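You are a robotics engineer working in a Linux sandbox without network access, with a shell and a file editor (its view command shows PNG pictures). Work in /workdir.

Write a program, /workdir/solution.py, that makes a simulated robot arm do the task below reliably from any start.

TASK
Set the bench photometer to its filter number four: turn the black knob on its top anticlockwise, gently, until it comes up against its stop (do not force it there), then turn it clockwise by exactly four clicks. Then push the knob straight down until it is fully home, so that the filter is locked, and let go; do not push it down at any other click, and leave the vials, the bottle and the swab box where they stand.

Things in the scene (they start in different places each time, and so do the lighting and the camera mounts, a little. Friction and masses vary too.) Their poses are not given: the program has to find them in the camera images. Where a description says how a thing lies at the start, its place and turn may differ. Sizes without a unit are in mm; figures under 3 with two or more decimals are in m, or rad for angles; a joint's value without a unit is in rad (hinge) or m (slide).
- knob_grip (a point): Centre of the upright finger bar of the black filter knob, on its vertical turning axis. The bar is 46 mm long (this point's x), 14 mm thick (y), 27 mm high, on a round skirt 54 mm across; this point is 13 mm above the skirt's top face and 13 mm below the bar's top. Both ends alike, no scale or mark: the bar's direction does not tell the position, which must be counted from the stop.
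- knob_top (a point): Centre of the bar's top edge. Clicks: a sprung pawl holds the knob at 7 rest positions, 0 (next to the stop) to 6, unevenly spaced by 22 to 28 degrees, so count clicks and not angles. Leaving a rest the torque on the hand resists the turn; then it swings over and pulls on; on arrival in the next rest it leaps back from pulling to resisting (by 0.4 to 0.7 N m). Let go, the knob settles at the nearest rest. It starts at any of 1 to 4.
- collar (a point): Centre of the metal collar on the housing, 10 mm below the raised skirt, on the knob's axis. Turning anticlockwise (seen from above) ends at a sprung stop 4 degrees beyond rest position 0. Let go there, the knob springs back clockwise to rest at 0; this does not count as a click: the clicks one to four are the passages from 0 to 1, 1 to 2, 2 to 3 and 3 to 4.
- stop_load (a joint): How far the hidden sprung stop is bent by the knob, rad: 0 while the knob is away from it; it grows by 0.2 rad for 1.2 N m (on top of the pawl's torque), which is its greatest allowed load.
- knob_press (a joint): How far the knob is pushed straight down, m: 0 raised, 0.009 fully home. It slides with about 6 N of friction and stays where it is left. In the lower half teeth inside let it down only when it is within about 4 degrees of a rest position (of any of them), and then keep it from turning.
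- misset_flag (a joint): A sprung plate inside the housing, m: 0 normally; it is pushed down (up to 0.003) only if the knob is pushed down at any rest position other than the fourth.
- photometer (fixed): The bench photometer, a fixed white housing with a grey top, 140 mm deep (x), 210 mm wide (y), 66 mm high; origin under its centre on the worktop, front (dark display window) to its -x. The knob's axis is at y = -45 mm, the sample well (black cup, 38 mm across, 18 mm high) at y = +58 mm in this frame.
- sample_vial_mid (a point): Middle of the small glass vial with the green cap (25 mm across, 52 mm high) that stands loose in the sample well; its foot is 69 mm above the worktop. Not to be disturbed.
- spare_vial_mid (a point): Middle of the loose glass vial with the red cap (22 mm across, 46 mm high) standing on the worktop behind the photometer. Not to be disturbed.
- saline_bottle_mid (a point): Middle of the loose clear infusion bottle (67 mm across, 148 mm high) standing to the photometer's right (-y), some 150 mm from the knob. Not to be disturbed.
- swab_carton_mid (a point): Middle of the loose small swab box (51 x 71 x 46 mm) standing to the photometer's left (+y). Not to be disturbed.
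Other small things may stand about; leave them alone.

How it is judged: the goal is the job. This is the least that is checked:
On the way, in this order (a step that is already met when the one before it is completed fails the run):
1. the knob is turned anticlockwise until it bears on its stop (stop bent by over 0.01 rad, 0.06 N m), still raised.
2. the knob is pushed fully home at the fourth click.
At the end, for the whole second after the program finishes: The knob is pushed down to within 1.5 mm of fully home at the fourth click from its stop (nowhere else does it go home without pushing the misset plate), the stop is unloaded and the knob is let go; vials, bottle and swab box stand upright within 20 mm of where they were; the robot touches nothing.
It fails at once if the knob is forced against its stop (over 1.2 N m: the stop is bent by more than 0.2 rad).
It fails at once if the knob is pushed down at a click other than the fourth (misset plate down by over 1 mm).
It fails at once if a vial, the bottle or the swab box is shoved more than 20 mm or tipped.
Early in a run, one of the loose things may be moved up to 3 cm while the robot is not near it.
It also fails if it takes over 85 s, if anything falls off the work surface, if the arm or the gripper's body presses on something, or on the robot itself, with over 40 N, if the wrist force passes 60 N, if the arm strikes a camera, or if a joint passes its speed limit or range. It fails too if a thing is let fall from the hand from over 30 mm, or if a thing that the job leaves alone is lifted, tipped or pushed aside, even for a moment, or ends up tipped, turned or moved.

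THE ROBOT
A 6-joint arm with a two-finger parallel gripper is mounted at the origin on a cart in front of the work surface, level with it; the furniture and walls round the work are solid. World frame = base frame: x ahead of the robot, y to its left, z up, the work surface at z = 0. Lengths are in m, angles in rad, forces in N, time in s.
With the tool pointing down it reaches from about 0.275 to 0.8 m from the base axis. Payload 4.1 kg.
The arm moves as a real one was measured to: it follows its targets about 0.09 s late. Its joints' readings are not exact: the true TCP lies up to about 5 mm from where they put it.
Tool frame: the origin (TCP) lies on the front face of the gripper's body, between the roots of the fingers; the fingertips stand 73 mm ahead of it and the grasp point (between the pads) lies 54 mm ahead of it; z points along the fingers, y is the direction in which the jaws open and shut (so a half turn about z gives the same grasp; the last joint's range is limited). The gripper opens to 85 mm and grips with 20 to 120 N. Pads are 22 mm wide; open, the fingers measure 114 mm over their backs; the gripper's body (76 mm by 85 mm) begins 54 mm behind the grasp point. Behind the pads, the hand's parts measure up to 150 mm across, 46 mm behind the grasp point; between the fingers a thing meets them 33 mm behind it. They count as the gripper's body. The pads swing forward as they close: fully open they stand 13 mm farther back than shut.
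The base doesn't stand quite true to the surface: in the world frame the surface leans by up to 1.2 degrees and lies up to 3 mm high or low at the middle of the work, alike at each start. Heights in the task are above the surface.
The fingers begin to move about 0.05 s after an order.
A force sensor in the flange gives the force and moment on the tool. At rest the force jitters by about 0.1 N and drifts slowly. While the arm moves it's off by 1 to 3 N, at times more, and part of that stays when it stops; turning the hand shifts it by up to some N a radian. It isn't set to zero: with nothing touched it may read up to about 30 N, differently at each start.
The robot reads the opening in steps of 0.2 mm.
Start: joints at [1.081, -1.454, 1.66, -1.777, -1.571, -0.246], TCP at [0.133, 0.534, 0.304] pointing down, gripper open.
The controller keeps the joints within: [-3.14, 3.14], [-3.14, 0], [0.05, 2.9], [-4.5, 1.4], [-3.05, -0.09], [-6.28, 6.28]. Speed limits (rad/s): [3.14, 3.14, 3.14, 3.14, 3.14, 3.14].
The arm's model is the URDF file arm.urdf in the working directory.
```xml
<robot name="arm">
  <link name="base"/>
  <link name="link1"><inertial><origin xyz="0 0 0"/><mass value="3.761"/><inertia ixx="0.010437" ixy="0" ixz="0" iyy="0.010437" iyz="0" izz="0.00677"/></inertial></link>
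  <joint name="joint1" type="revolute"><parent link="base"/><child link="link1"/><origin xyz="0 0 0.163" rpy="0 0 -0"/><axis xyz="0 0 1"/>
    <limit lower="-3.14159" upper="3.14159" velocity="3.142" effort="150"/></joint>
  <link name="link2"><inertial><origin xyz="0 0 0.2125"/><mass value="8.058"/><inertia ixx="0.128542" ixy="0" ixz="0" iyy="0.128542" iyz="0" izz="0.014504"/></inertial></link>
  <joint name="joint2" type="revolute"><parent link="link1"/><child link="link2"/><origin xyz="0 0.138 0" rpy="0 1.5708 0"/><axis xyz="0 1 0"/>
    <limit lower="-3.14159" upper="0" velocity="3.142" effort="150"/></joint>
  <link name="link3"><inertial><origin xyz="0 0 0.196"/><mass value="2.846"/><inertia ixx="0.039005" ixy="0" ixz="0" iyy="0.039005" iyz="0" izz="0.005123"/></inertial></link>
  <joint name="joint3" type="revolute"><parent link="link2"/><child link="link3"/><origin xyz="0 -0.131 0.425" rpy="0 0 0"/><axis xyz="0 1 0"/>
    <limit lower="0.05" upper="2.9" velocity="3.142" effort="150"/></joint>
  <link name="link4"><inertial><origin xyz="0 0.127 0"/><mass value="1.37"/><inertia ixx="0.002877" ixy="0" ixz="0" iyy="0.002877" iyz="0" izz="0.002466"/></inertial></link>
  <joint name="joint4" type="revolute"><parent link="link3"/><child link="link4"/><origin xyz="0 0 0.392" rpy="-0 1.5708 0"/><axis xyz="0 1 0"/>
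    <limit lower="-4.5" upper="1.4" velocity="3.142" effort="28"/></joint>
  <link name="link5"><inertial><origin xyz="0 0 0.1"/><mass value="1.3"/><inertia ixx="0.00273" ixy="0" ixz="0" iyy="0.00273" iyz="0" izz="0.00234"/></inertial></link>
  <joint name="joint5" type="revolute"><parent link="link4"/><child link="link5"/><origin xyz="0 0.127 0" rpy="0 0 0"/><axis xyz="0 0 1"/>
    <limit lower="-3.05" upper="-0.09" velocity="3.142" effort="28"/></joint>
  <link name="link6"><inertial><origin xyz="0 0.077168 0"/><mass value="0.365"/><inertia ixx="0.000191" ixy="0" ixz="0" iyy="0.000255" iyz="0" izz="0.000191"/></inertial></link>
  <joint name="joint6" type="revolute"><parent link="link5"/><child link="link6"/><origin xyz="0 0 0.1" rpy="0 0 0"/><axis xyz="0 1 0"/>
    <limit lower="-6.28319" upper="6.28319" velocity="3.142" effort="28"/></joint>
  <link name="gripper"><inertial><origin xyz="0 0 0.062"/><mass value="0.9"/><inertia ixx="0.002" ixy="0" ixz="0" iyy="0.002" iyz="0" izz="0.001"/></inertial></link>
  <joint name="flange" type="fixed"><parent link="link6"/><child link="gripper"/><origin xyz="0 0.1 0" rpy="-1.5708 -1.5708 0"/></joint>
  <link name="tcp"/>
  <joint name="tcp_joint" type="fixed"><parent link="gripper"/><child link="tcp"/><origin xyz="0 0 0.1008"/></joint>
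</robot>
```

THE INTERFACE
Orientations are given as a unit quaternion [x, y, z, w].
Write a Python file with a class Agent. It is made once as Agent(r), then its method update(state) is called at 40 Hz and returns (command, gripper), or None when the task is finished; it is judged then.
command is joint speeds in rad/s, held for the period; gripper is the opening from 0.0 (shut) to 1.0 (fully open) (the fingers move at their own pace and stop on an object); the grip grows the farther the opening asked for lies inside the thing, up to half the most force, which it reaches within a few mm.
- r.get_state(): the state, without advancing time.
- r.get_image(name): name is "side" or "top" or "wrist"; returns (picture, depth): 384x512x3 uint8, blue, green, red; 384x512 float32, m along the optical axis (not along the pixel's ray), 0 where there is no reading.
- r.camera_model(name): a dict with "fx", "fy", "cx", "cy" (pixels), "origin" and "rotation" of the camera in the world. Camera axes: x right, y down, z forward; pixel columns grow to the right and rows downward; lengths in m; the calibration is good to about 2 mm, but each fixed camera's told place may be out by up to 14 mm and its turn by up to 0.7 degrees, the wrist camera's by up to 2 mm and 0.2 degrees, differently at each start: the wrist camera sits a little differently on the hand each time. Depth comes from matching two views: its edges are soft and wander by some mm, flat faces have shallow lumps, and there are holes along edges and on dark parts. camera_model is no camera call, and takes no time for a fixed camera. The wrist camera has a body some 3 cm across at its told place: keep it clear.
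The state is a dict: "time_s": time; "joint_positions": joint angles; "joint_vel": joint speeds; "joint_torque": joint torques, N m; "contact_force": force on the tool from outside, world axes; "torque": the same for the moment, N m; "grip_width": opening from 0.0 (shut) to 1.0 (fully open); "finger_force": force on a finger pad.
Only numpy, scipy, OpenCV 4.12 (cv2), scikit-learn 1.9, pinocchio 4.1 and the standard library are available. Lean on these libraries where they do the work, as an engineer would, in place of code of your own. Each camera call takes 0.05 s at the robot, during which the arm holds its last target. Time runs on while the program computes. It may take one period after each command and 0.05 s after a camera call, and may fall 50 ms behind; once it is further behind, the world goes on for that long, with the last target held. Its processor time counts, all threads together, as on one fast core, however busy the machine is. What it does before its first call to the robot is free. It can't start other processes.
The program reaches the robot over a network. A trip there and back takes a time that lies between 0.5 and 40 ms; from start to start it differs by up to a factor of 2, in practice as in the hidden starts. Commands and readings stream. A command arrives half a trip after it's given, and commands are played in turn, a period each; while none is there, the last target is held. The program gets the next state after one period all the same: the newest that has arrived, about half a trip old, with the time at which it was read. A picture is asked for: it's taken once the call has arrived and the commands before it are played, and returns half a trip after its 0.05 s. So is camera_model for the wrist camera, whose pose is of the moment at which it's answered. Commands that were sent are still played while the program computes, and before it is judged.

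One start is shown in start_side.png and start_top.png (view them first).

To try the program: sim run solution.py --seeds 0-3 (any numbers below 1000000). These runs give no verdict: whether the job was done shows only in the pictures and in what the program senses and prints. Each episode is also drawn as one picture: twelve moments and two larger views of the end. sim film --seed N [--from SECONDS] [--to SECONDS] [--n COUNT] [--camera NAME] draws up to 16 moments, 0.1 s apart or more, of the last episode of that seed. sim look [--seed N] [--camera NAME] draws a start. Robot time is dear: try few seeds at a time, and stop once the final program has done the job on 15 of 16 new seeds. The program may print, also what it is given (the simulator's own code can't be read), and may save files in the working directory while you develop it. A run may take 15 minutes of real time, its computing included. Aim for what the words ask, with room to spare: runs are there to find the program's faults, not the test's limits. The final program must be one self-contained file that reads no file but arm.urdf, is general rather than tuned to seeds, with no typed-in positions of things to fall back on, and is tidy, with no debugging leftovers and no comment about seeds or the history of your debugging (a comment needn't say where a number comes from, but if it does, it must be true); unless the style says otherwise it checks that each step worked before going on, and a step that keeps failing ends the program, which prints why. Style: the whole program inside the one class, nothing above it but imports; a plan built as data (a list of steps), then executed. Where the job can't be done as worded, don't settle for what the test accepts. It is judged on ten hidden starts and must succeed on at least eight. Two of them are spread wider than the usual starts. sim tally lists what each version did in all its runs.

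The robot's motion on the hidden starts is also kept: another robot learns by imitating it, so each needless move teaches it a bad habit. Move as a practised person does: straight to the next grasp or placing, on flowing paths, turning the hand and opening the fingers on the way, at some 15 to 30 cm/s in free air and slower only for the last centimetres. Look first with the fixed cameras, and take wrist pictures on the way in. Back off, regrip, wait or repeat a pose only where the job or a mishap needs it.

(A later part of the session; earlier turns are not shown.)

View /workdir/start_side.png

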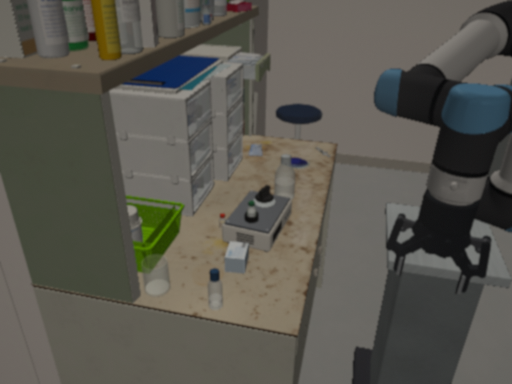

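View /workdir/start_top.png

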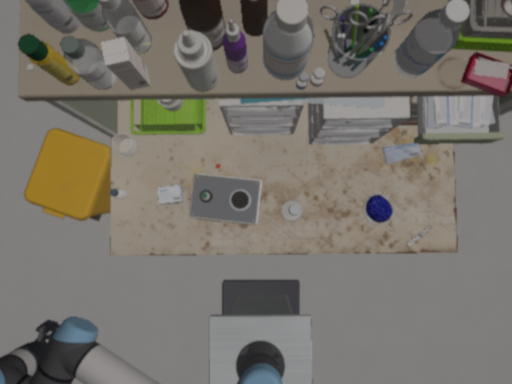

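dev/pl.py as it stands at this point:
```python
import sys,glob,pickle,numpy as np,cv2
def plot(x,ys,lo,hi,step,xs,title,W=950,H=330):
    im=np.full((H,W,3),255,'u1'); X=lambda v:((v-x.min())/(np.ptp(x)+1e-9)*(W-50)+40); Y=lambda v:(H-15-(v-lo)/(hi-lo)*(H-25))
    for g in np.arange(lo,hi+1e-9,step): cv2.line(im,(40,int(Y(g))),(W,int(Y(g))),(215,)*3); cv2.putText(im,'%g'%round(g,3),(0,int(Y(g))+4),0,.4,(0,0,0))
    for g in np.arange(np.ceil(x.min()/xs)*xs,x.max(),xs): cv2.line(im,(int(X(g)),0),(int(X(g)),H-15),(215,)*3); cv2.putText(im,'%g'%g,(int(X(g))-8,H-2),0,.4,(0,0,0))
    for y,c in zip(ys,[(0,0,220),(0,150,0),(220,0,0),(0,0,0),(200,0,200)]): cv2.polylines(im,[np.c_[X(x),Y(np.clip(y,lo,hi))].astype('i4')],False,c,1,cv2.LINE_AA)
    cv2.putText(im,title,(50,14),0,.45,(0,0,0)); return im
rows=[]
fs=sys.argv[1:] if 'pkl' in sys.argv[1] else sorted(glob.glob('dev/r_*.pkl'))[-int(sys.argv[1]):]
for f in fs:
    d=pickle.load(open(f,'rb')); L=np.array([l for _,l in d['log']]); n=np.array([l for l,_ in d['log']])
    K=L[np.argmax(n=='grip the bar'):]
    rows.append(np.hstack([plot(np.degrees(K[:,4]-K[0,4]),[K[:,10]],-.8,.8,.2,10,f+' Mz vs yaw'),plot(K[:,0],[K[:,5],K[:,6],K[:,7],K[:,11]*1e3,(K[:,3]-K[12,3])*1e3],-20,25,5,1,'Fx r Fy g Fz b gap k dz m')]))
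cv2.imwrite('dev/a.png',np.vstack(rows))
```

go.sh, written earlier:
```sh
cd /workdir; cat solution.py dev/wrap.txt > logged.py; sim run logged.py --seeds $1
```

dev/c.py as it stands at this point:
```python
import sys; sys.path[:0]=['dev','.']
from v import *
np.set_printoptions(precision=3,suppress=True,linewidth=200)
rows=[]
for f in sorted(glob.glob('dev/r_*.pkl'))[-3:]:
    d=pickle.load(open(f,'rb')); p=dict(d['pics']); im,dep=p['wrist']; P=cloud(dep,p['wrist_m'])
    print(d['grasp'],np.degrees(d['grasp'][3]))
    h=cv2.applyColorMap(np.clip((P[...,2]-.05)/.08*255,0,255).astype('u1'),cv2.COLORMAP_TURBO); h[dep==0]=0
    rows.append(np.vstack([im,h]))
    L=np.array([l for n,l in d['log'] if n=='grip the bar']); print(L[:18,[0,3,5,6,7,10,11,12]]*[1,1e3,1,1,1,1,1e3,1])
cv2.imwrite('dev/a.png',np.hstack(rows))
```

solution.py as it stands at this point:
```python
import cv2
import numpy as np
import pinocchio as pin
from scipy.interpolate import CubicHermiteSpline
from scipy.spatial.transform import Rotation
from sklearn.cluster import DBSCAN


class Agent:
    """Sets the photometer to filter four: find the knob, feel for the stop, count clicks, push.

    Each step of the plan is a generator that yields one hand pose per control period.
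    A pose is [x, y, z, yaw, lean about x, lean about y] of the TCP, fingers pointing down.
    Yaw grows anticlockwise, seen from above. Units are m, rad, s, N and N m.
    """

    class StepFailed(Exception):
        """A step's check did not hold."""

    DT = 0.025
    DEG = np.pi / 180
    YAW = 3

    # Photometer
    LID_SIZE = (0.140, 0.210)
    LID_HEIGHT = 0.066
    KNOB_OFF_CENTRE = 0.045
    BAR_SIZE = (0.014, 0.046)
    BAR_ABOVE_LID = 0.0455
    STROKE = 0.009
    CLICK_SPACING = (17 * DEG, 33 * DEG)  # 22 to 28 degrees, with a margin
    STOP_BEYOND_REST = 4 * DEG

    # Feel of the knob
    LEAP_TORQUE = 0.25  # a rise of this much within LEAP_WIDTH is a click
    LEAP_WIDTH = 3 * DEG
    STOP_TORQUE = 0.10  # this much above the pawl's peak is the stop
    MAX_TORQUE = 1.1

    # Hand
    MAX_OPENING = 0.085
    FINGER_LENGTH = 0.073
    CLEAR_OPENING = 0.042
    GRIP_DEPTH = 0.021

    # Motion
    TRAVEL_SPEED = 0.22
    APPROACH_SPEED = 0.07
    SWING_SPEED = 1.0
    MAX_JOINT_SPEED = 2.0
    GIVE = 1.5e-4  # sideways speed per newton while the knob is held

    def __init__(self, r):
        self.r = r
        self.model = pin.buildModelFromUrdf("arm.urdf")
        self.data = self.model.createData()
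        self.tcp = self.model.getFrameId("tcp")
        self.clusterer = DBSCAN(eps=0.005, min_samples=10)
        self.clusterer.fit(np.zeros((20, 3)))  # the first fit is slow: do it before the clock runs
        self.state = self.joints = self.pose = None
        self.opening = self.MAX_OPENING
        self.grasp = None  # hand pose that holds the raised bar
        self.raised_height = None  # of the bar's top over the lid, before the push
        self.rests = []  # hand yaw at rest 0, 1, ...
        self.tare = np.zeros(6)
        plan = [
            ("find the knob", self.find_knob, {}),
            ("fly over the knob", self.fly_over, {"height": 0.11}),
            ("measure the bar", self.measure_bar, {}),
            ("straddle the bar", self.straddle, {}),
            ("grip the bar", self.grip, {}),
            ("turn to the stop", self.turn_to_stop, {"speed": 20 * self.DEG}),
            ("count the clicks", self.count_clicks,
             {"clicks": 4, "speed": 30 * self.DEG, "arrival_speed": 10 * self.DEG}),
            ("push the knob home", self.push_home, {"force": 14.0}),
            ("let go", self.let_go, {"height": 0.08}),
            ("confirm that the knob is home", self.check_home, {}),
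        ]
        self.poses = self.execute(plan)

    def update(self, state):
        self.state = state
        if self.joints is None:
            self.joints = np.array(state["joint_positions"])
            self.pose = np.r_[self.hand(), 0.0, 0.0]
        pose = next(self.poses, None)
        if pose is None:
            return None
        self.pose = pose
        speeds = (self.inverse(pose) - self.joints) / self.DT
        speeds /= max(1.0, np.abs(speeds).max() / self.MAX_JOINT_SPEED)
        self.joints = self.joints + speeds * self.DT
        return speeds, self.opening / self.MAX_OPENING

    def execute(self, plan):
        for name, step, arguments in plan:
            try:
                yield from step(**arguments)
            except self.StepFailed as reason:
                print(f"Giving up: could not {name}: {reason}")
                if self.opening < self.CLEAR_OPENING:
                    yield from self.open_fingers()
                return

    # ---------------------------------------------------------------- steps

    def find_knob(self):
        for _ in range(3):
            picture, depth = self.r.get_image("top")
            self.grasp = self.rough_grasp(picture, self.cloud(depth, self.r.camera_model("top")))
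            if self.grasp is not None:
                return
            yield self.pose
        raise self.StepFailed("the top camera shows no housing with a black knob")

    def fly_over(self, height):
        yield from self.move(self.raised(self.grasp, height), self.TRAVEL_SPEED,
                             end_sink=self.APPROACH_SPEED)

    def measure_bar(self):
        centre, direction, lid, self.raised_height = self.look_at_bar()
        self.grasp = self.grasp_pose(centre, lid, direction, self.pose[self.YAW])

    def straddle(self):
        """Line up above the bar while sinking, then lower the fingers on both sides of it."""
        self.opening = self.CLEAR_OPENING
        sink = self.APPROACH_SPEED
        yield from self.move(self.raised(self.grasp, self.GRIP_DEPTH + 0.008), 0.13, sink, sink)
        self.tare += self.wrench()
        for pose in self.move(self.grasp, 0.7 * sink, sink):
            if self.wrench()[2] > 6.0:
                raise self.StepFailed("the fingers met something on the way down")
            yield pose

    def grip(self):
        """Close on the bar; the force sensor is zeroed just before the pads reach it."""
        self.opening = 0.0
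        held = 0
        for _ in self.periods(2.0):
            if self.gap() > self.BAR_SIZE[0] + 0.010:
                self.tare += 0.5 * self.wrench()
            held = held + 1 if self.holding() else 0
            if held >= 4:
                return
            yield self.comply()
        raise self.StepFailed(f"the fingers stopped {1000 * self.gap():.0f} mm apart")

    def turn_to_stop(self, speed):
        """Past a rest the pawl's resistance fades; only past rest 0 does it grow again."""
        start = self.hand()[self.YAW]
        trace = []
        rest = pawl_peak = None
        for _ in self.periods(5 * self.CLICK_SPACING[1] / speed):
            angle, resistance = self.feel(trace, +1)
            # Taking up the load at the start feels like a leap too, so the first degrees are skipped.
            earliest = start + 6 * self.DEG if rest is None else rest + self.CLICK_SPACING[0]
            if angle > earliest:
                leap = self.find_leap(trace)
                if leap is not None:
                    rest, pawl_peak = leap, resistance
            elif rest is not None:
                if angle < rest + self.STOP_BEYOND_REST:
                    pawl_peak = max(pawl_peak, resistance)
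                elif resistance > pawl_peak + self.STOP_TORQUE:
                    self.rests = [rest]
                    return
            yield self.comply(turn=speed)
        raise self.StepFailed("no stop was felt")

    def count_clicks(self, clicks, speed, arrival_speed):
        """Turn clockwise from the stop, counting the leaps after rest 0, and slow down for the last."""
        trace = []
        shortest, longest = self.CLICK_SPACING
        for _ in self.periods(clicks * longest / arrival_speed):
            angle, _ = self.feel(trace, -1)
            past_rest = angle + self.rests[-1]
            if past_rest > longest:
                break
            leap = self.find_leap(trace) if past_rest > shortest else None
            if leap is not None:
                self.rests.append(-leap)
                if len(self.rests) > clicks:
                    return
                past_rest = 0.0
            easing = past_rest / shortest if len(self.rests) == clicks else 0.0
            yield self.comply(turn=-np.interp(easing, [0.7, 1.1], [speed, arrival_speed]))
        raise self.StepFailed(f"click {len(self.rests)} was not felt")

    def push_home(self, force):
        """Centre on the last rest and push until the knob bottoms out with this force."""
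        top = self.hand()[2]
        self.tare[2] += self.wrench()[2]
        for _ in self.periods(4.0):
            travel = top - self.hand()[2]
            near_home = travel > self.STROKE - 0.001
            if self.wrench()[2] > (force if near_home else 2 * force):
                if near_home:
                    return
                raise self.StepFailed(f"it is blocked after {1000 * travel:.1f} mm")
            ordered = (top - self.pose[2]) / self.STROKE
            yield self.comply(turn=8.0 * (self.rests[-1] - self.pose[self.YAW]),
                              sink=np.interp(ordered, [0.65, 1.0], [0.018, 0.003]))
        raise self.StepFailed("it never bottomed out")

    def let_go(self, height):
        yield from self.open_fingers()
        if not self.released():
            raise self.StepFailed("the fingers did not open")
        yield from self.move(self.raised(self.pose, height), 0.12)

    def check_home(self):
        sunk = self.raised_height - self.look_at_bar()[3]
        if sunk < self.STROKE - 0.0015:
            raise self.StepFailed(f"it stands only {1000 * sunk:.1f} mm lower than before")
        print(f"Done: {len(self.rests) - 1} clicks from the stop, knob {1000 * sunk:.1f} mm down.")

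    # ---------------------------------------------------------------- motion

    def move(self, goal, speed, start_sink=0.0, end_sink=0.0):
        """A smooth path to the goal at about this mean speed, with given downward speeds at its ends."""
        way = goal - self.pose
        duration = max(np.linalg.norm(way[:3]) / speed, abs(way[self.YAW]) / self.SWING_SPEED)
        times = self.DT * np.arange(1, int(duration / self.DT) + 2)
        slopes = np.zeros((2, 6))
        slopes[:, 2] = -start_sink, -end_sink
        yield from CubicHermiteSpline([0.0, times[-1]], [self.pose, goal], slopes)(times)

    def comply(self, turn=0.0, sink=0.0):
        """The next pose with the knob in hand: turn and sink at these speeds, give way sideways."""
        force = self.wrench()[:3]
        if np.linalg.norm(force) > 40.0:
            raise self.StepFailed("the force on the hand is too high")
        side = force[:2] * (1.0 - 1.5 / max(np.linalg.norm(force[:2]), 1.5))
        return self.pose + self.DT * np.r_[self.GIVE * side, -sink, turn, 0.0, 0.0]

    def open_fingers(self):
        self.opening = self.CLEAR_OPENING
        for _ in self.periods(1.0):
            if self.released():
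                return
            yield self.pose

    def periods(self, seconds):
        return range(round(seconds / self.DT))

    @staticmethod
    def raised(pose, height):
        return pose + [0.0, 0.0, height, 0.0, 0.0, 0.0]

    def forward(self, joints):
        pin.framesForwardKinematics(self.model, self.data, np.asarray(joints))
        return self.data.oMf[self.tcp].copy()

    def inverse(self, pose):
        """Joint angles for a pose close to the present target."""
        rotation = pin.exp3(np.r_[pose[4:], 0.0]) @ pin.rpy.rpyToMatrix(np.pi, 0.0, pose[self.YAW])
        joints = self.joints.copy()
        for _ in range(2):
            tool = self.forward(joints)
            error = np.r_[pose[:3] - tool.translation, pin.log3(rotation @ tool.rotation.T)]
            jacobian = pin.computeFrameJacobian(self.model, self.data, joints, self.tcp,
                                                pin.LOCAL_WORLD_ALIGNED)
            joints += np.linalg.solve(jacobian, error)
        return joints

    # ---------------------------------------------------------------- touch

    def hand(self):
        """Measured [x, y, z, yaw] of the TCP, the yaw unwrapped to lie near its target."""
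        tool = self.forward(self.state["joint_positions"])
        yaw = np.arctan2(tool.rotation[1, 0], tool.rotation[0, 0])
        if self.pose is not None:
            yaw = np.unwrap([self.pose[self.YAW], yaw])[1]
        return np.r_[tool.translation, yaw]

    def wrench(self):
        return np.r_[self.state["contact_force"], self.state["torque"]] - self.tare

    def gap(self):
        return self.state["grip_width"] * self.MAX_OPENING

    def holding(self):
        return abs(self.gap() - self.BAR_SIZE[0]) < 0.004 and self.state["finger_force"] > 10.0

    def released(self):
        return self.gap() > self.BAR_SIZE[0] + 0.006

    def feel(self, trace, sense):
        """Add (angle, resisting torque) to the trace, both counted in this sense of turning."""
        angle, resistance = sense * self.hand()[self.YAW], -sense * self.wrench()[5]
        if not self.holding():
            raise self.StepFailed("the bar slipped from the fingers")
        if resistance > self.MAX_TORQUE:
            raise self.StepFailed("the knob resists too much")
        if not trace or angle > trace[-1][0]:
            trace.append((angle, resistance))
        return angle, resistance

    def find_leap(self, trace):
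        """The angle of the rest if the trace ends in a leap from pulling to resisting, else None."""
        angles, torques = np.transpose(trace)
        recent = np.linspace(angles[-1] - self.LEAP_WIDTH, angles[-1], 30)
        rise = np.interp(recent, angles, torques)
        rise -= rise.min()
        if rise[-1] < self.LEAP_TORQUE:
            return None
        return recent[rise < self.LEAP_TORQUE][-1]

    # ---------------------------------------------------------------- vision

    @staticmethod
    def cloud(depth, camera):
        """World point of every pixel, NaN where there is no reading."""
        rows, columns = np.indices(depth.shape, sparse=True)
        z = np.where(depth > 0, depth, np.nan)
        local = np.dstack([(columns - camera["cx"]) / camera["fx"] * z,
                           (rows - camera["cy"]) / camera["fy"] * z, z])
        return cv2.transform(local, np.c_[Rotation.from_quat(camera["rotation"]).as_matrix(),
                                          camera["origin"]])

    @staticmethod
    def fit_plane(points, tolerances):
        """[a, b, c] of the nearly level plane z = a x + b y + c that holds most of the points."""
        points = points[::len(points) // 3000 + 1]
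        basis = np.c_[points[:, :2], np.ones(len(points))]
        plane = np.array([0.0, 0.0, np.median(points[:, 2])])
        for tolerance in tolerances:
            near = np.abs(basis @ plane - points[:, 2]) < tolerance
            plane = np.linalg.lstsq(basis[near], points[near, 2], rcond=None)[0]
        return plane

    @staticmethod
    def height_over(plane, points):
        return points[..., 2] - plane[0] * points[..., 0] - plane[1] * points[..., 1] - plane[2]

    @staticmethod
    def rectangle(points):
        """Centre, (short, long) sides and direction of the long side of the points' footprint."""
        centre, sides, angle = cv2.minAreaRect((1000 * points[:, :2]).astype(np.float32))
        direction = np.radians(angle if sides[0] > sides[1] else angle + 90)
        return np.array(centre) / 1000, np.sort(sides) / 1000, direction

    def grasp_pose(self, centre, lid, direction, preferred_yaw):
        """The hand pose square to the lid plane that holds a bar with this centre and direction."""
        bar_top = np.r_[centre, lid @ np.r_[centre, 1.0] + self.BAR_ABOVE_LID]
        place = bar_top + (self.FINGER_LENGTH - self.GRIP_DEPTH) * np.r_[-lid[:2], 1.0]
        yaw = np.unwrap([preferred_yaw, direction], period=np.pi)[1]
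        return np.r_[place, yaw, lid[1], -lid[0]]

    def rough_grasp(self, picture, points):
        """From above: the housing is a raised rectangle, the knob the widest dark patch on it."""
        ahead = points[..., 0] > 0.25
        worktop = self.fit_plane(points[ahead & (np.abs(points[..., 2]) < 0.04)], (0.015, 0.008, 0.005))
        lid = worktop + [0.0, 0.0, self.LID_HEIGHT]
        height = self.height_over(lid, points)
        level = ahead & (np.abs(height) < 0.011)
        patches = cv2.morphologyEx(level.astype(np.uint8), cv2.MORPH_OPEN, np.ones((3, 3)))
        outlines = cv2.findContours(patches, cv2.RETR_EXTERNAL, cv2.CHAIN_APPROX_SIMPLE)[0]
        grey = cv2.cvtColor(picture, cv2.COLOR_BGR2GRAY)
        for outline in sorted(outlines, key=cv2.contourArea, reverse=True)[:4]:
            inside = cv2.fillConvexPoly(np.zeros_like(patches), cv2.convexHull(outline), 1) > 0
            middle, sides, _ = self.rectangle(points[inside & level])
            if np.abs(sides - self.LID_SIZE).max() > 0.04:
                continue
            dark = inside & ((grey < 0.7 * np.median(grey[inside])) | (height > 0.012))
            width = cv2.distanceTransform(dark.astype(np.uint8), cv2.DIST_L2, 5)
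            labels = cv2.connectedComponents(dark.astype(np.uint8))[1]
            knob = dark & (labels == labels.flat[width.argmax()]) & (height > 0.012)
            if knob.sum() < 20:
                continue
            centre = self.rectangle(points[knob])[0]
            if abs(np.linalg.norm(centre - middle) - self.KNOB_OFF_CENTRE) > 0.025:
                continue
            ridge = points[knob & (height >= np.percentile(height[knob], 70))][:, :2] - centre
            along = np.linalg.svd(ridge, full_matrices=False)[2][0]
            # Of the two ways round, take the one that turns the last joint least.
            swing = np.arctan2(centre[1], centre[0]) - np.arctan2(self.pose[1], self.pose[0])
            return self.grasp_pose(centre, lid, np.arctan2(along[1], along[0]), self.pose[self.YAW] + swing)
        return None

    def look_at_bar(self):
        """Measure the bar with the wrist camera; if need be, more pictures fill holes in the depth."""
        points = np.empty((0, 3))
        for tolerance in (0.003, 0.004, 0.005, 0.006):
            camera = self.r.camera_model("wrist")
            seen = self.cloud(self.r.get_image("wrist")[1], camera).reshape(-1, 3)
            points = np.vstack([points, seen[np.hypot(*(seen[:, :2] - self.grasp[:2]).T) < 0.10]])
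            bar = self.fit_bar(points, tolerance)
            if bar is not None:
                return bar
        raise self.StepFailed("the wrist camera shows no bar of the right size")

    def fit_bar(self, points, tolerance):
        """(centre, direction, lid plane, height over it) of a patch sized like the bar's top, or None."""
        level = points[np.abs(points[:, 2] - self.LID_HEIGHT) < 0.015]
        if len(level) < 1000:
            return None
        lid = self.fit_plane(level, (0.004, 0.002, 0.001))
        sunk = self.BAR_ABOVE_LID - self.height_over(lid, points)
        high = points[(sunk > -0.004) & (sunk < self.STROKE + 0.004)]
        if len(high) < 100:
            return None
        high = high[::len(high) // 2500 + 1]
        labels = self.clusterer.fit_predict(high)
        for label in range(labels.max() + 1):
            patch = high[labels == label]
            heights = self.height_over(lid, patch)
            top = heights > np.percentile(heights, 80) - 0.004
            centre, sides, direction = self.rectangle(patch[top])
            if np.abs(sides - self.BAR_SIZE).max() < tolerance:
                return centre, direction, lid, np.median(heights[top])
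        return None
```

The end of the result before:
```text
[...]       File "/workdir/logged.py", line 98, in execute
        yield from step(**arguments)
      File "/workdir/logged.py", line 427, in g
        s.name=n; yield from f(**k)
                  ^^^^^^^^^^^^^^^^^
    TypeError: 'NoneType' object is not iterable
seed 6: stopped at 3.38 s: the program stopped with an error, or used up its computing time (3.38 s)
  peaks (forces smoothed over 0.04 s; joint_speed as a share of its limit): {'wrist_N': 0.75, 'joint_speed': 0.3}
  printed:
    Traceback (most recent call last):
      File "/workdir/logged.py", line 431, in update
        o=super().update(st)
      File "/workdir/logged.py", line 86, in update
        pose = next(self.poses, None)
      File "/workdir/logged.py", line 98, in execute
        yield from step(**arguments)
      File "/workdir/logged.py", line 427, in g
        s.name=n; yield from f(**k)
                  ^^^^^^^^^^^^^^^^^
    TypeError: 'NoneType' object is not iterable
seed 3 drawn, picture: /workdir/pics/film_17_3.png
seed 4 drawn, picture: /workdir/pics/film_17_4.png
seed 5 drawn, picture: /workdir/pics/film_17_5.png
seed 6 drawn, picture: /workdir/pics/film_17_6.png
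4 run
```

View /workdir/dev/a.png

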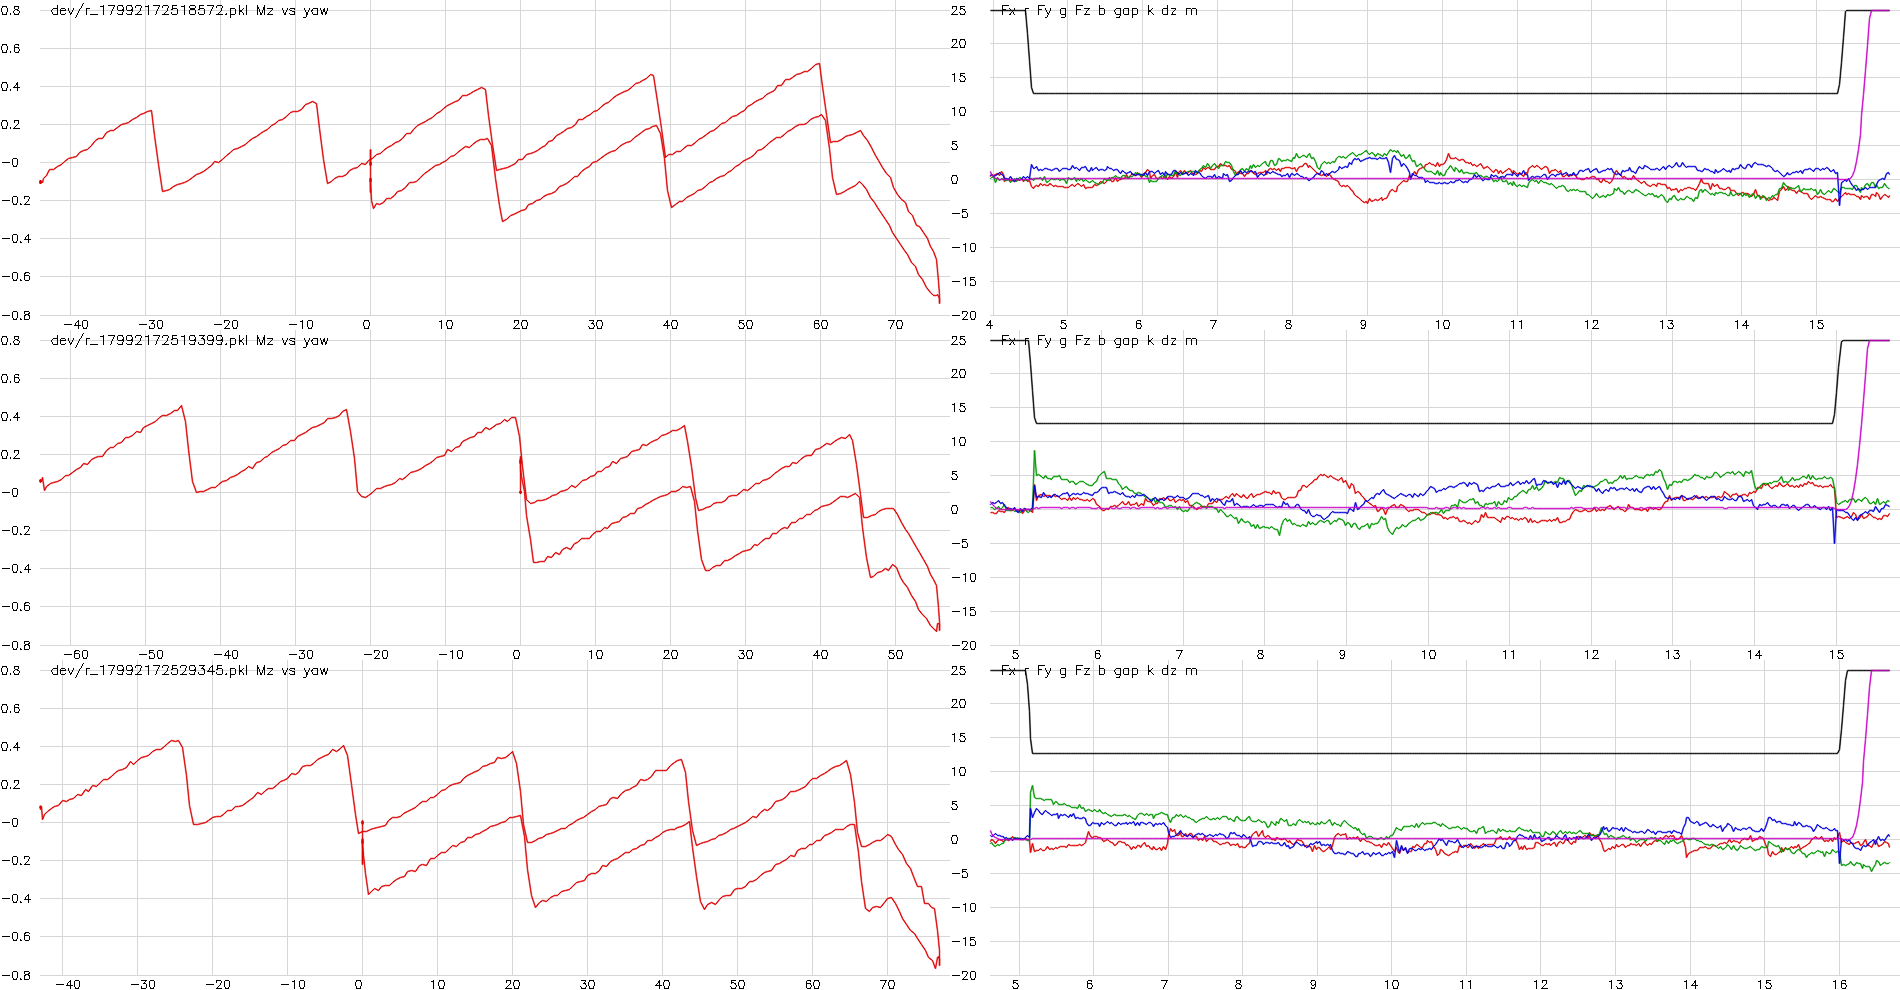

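```bash
cd /workdir; sed -i 's/yield from step(\*\*arguments)/yield from step(**arguments) or ()/; s/Each step of the plan is a generator that yields/A step of the plan that moves is a generator that yields/' solution.py; sed -i 's/yield from f(\*\*k)/yield from f(**k) or ()/' dev/wrap.txt; grep -c '' solution.py; grep -o 'def [a-z_]*' solution.py | sort | uniq -d
python - <<'E'
import pickle,glob,numpy as np,time
from solution import Agent
a=Agent(None)
for f in sorted(glob.glob('dev/r_*.pkl')):
    d=pickle.load(open(f,'rb')); L=np.array([l for n,l in d['log'] if n=='grip the bar']); print(L[20:32,11:13].round(4).T)
    print(min(l[12] for n,l in d['log'] if n in('turn to the stop','count the clicks')))
    (im,dep),m=d['end']; s=a.cloud(dep,m).reshape(-1,3); t=time.process_time(); print(a.fit_bar(s[np.hypot(*(s[:,:2]-d['grasp'][:2]).T)<.1],.003),time.process_time()-t)
E
```

```text
412
[[2.15000e-02 1.75000e-02 1.35000e-02 1.27000e-02 1.27000e-02 1.27000e-02
  1.27000e-02 1.27000e-02 1.27000e-02 1.27000e-02 1.27000e-02 1.27000e-02]
 [0.00000e+00 0.00000e+00 9.51060e+00 6.22871e+01 6.23057e+01 6.23149e+01
  6.23119e+01 6.23092e+01 6.23078e+01 6.23074e+01 6.23070e+01 6.23071e+01]]
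61.97383761405945
(array([0.50284601, 0.06553897]), np.float64(0.5819724703736912), array([0.00202302, 0.00551439, 0.06521936]), np.float64(0.04570627175107046)) 0.014806306999999963
[[2.15000e-02 1.75000e-02 1.35000e-02 1.27000e-02 1.27000e-02 1.27000e-02
  1.27000e-02 1.27000e-02 1.27000e-02 1.27000e-02 1.27000e-02 1.27000e-02]
 [0.00000e+00 0.00000e+00 1.17168e+01 6.22815e+01 6.23282e+01 6.23419e+01
  6.23418e+01 6.23404e+01 6.23413e+01 6.23457e+01 6.23486e+01 6.23511e+01]]
62.00428605079651
(array([ 0.55932654, -0.03191246]), np.float64(1.586292397731308), array([0.00243766, 0.00595772, 0.06559349]), np.float64(0.04561751204265512)) 0.01264064499999984
[[2.28000e-02 1.88000e-02 1.48000e-02 1.27000e-02 1.27000e-02 1.27000e-02
  1.27000e-02 1.27000e-02 1.27000e-02 1.27000e-02 1.27000e-02 1.27000e-02]
 [0.00000e+00 0.00000e+00 4.03870e+00 6.21044e+01 6.22317e+01 6.22213e+01
  6.21928e+01 6.21791e+01 6.21717e+01 6.21663e+01 6.21623e+01 6.21586e+01]]
61.30152404308319
(array([ 0.53902356, -0.04409863]), np.float64(2.424549113522109), array([0.00498031, 0.00863911, 0.06482824]), np.float64(0.04548706131490021)) 0.01351810600000003
```

```bash
cd /workdir; sh dev/go.sh 3-5; python dev/pl.py 3; python - <<'E'
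import pickle,glob,numpy as np
np.set_printoptions(precision=1,suppress=True,linewidth=220)
for f in sorted(glob.glob('dev/r_*.pkl'))[-3:]:
    d=pickle.load(open(f,'rb')); L=np.array([l for n,l in d['log'] if n in('push the knob home','let go')])[:70:2]; print(np.degrees(np.diff(d['rests']))); print((L[0,3]-L[:,3])*1e3); print(L[:,7])
E
```

View /workdir/dev/a.png

```text
seed 3: ran (16.04 s)
  peaks (forces smoothed over 0.04 s; joint_speed as a share of its limit): {'wrist_N': 18.91, 'joint_speed': 0.26}
  printed:
    Done: 4 clicks from the stop, knob 9.1 mm down.
    dev/r_17992175565405.pkl
seed 4: ran (16.78 s)
  peaks (forces smoothed over 0.04 s; joint_speed as a share of its limit): {'wrist_N': 19.5, 'joint_speed': 0.29}
  printed:
    Done: 4 clicks from the stop, knob 9.1 mm down.
    dev/r_17992175575191.pkl
seed 5: ran (13.07 s)
  peaks (forces smoothed over 0.04 s; joint_speed as a share of its limit): {'wrist_N': 21.23, 'joint_speed': 0.28}
  printed:
    Done: 4 clicks from the stop, knob 9.0 mm down.
    dev/r_17992175548088.pkl
seed 3 drawn, picture: /workdir/pics/film_20_3.png
seed 4 drawn, picture: /workdir/pics/film_20_4.png
seed 5 drawn, picture: /workdir/pics/film_20_5.png
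3 run
[-22.7 -22.4 -22.5 -22. ]
[  0.    0.    0.3   1.    1.8   2.7   3.6   4.5   5.4   6.2   6.9   7.4   7.8   8.2   8.4   8.6   8.8   8.9   9.    9.    9.    9.1   9.4   9.8   9.8   8.8   5.9   1.3  -5.  -12.4 -20.7 -29.4 -38.1 -46.5 -54.1]
[ 0.   0.6  3.7  3.   3.5  3.5  3.2  3.7  3.2  2.7  3.2  3.2  2.8  3.1  3.   2.2  3.   6.   9.  11.4 14.  16.1 -5.2 -5.3 -5.6 -5.9 -6.8 -6.6 -6.7 -6.5 -5.7 -6.  -4.7 -4.9 -5.5]
[-22.8 -22.5 -22.6 -21.9]
[  0.    0.    0.2   0.9   1.7   2.6   3.4   4.3   5.2   6.1   6.7   7.3   7.7   8.    8.3   8.5   8.6   8.8   8.9   9.    9.    9.1   9.1   9.2   9.8  10.1   9.7   7.8   4.1  -1.4  -8.3 -16.2 -24.8 -33.5 -42.1]
[ 0.   0.7  6.4  5.8  5.5  6.   6.3  6.   6.4  6.   6.1  5.5  5.6  5.6  5.3  5.1  5.4  5.2  6.   9.1 11.7 13.7 15.9  0.4 -2.9 -2.8 -3.  -3.5 -3.7 -3.5 -3.3 -3.4 -3.  -2.5 -2.3]
[-22.8 -22.5 -22.5 -22. ]
[  0.    0.    0.3   0.9   1.8   2.6   3.5   4.4   5.3   6.1   6.8   7.3   7.7   8.    8.3   8.5   8.6   8.8   8.9   9.1   9.1   9.2   9.2   9.2   9.7  10.1  10.1   9.1   6.3   1.6  -4.6 -12.1 -20.4 -29.  -37.8]
[ 0.   0.7  5.2  5.2  5.5  5.6  5.4  5.6  5.7  5.5  5.4  5.7  5.3  5.3  5.   4.9  4.8  4.7  4.6  7.3 10.  12.1 15.1 16.9 -3.  -3.3 -3.8 -4.4 -4.3 -5.1 -4.6 -4.2 -4.1 -4.2 -4.3]
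```

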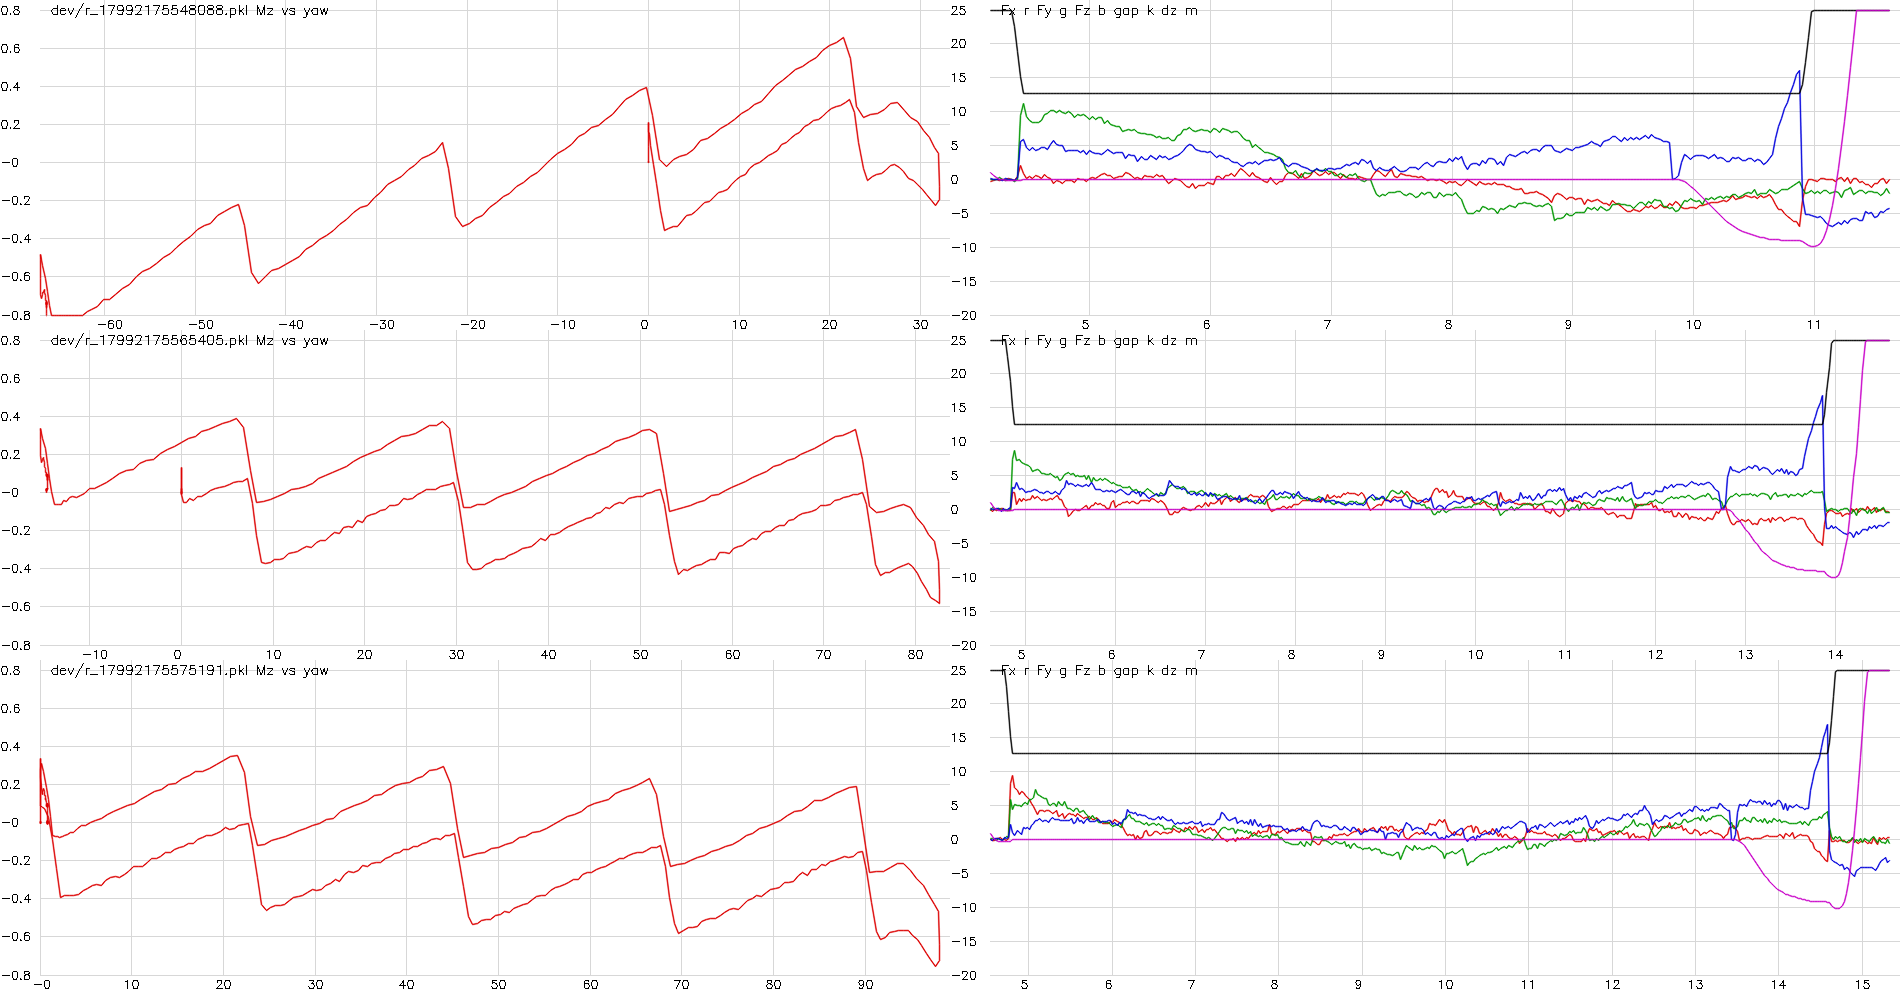

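```bash
cd /workdir; python - <<'E'
s=open('solution.py').read()
a=s.index("    def turn_to_stop"); b=s.index("    def let_go")
s=s[:a]+'''    def turn_to_stop(self, speed):
        """Past a rest the pawl's resistance fades; only past rest 0 does it grow again."""
        mark = self.hand()[self.YAW]  # the start, which may lie between rests; later the last rest
        clicked = False
        trace = []
        for _ in self.periods(5 * self.CLICK_SPACING[1] / speed):
            turned = self.feel(trace, mark, +1)
            if clicked and turned < self.CLICK_SPACING[0]:
                if self.find_rise(trace, *self.STOP_RISE) is not None:
                    self.rests = [mark]
                    return
            elif (leap := self.find_rise(trace, *self.CLICK_RISE)) is not None:
                mark, clicked, trace = mark + leap, True, []
            yield self.comply(turn=speed)
        raise self.StepFailed("no stop was felt")

    def count_clicks(self, clicks, speed, arrival_speed):
        """Turn clockwise from the stop, counting the leaps after rest 0, and slow down for the last."""
        shortest, longest = self.CLICK_SPACING
        trace = []
        for _ in self.periods(clicks * longest / arrival_speed):
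            turned = self.feel(trace, self.rests[-1], -1)
            if turned > longest:
                break
            if turned > shortest and (leap := self.find_rise(trace, *self.CLICK_RISE)) is not None:
                self.rests.append(self.rests[-1] - leap)
                if len(self.rests) > clicks:
                    return
                turned, trace = 0.0, []
            easing = turned / shortest if len(self.rests) == clicks else 0.0
            yield self.comply(turn=-np.interp(easing, [0.7, 1.1], [speed, arrival_speed]))
        raise self.StepFailed(f"click {len(self.rests)} was not felt")

    def push_home(self, force):
        """Centre on the last rest and push until the knob resists by this much over its friction."""
        top = self.hand()[2]
        self.tare[2] += self.wrench()[2]
        friction = 0.0
        for _ in self.periods(4.0):
            travel, push = top - self.hand()[2], self.wrench()[2]
            if travel < 0.75 * self.STROKE:
                if push > self.BLOCKED_FORCE:
                    raise self.StepFailed(f"it is blocked after {1000 * travel:.1f} mm")
                friction += 0.3 * (push - friction)
            elif push > friction + force:
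                return
            ordered = (top - self.pose[2]) / self.STROKE
            yield self.comply(turn=8.0 * (self.rests[-1] - self.pose[self.YAW]),
                              sink=np.interp(ordered, [0.65, 1.0], [0.018, 0.003]))
        raise self.StepFailed("it never bottomed out")

'''+s[b:]
a=s.index("    def feel"); b=s.index("    # ---------------------------------------------------------------- vision")
s=s[:a]+'''    def feel(self, trace, mark, sense):
        """Add (angle past the mark, resisting torque) to the trace and return that angle.

        The trace begins a little past the mark, where the leap of that rest is over.
        """
        if not self.holding():
            raise self.StepFailed("the bar slipped from the fingers")
        turned = sense * (self.hand()[self.YAW] - mark)
        if turned < self.CLICK_RISE[1]:
            trace.clear()
        if not trace or turned > trace[-1][0]:
            trace.append((turned, -sense * self.wrench()[5]))
        if self.find_rise(trace, *self.JAM_RISE) is not None:
            raise self.StepFailed("the knob resists too much")
        return turned

    @staticmethod
    def find_rise(trace, torque, width):
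        """The angle at which the resistance rose by this torque within the last width, or None."""
        angles, torques = np.transpose(trace)
        recent = np.linspace(angles[-1] - width, angles[-1], 30)
        rise = np.interp(recent, angles, torques)
        rise -= rise.min()
        return recent[rise < torque][-1] if rise[-1] >= torque else None

'''+s[b:]
a=s.index("    # Feel of the knob"); b=s.index("    # Hand\n")
s=s[:a]+'''    # Feel of the knob. The sensor's zero shifts as the hand turns, so the resisting
    # torque is judged only by its rise: (at least this much, within this angle).
    CLICK_RISE = (0.25, 3 * DEG)
    STOP_RISE = (0.14, 5 * DEG)
    JAM_RISE = (0.80, 15 * DEG)
    BLOCKED_FORCE = 22.0

'''+s[b:]
s=s.replace("    STOP_BEYOND_REST = 4 * DEG\n","")
open('solution.py','w').write(s)
E
sh dev/go.sh 6-10; python dev/pl.py 5
```

View /workdir/dev/a.png

```text
seed 6: ran (15.67 s)
  peaks (forces smoothed over 0.04 s; joint_speed as a share of its limit): {'wrist_N': 24.4, 'joint_speed': 0.3}
  printed:
    Done: 4 clicks from the stop, knob 8.9 mm down.
    dev/r_17992176109778.pkl
seed 7: ran (16.11 s)
  peaks (forces smoothed over 0.04 s; joint_speed as a share of its limit): {'wrist_N': 24.71, 'joint_speed': 0.24}
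  printed:
    Done: 4 clicks from the stop, knob 9.1 mm down.
    dev/r_17992176108632.pkl
seed 8: ran (13.2 s)
  peaks (forces smoothed over 0.04 s; joint_speed as a share of its limit): {'wrist_N': 24.04, 'joint_speed': 0.24}
  printed:
    Done: 4 clicks from the stop, knob 9.0 mm down.
    dev/r_17992176089686.pkl
seed 9: ran (13.84 s)
  peaks (forces smoothed over 0.04 s; joint_speed as a share of its limit): {'wrist_N': 25.07, 'joint_speed': 0.32}
  printed:
    Done: 4 clicks from the stop, knob 9.0 mm down.
    dev/r_17992176114703.pkl
seed 10: ran (14.6 s)
  peaks (forces smoothed over 0.04 s; joint_speed as a share of its limit): {'wrist_N': 26.02, 'joint_speed': 0.28}
  printed:
    Done: 4 clicks from the stop, knob 9.0 mm down.
    dev/r_17992176255520.pkl
seed 6 drawn, picture: /workdir/pics/film_25_6.png
seed 7 drawn, picture: /workdir/pics/film_25_7.png
seed 8 drawn, picture: /workdir/pics/film_25_8.png
seed 9 drawn, picture: /workdir/pics/film_25_9.png
seed 10 drawn, picture: /workdir/pics/film_25_10.png
5 run
```

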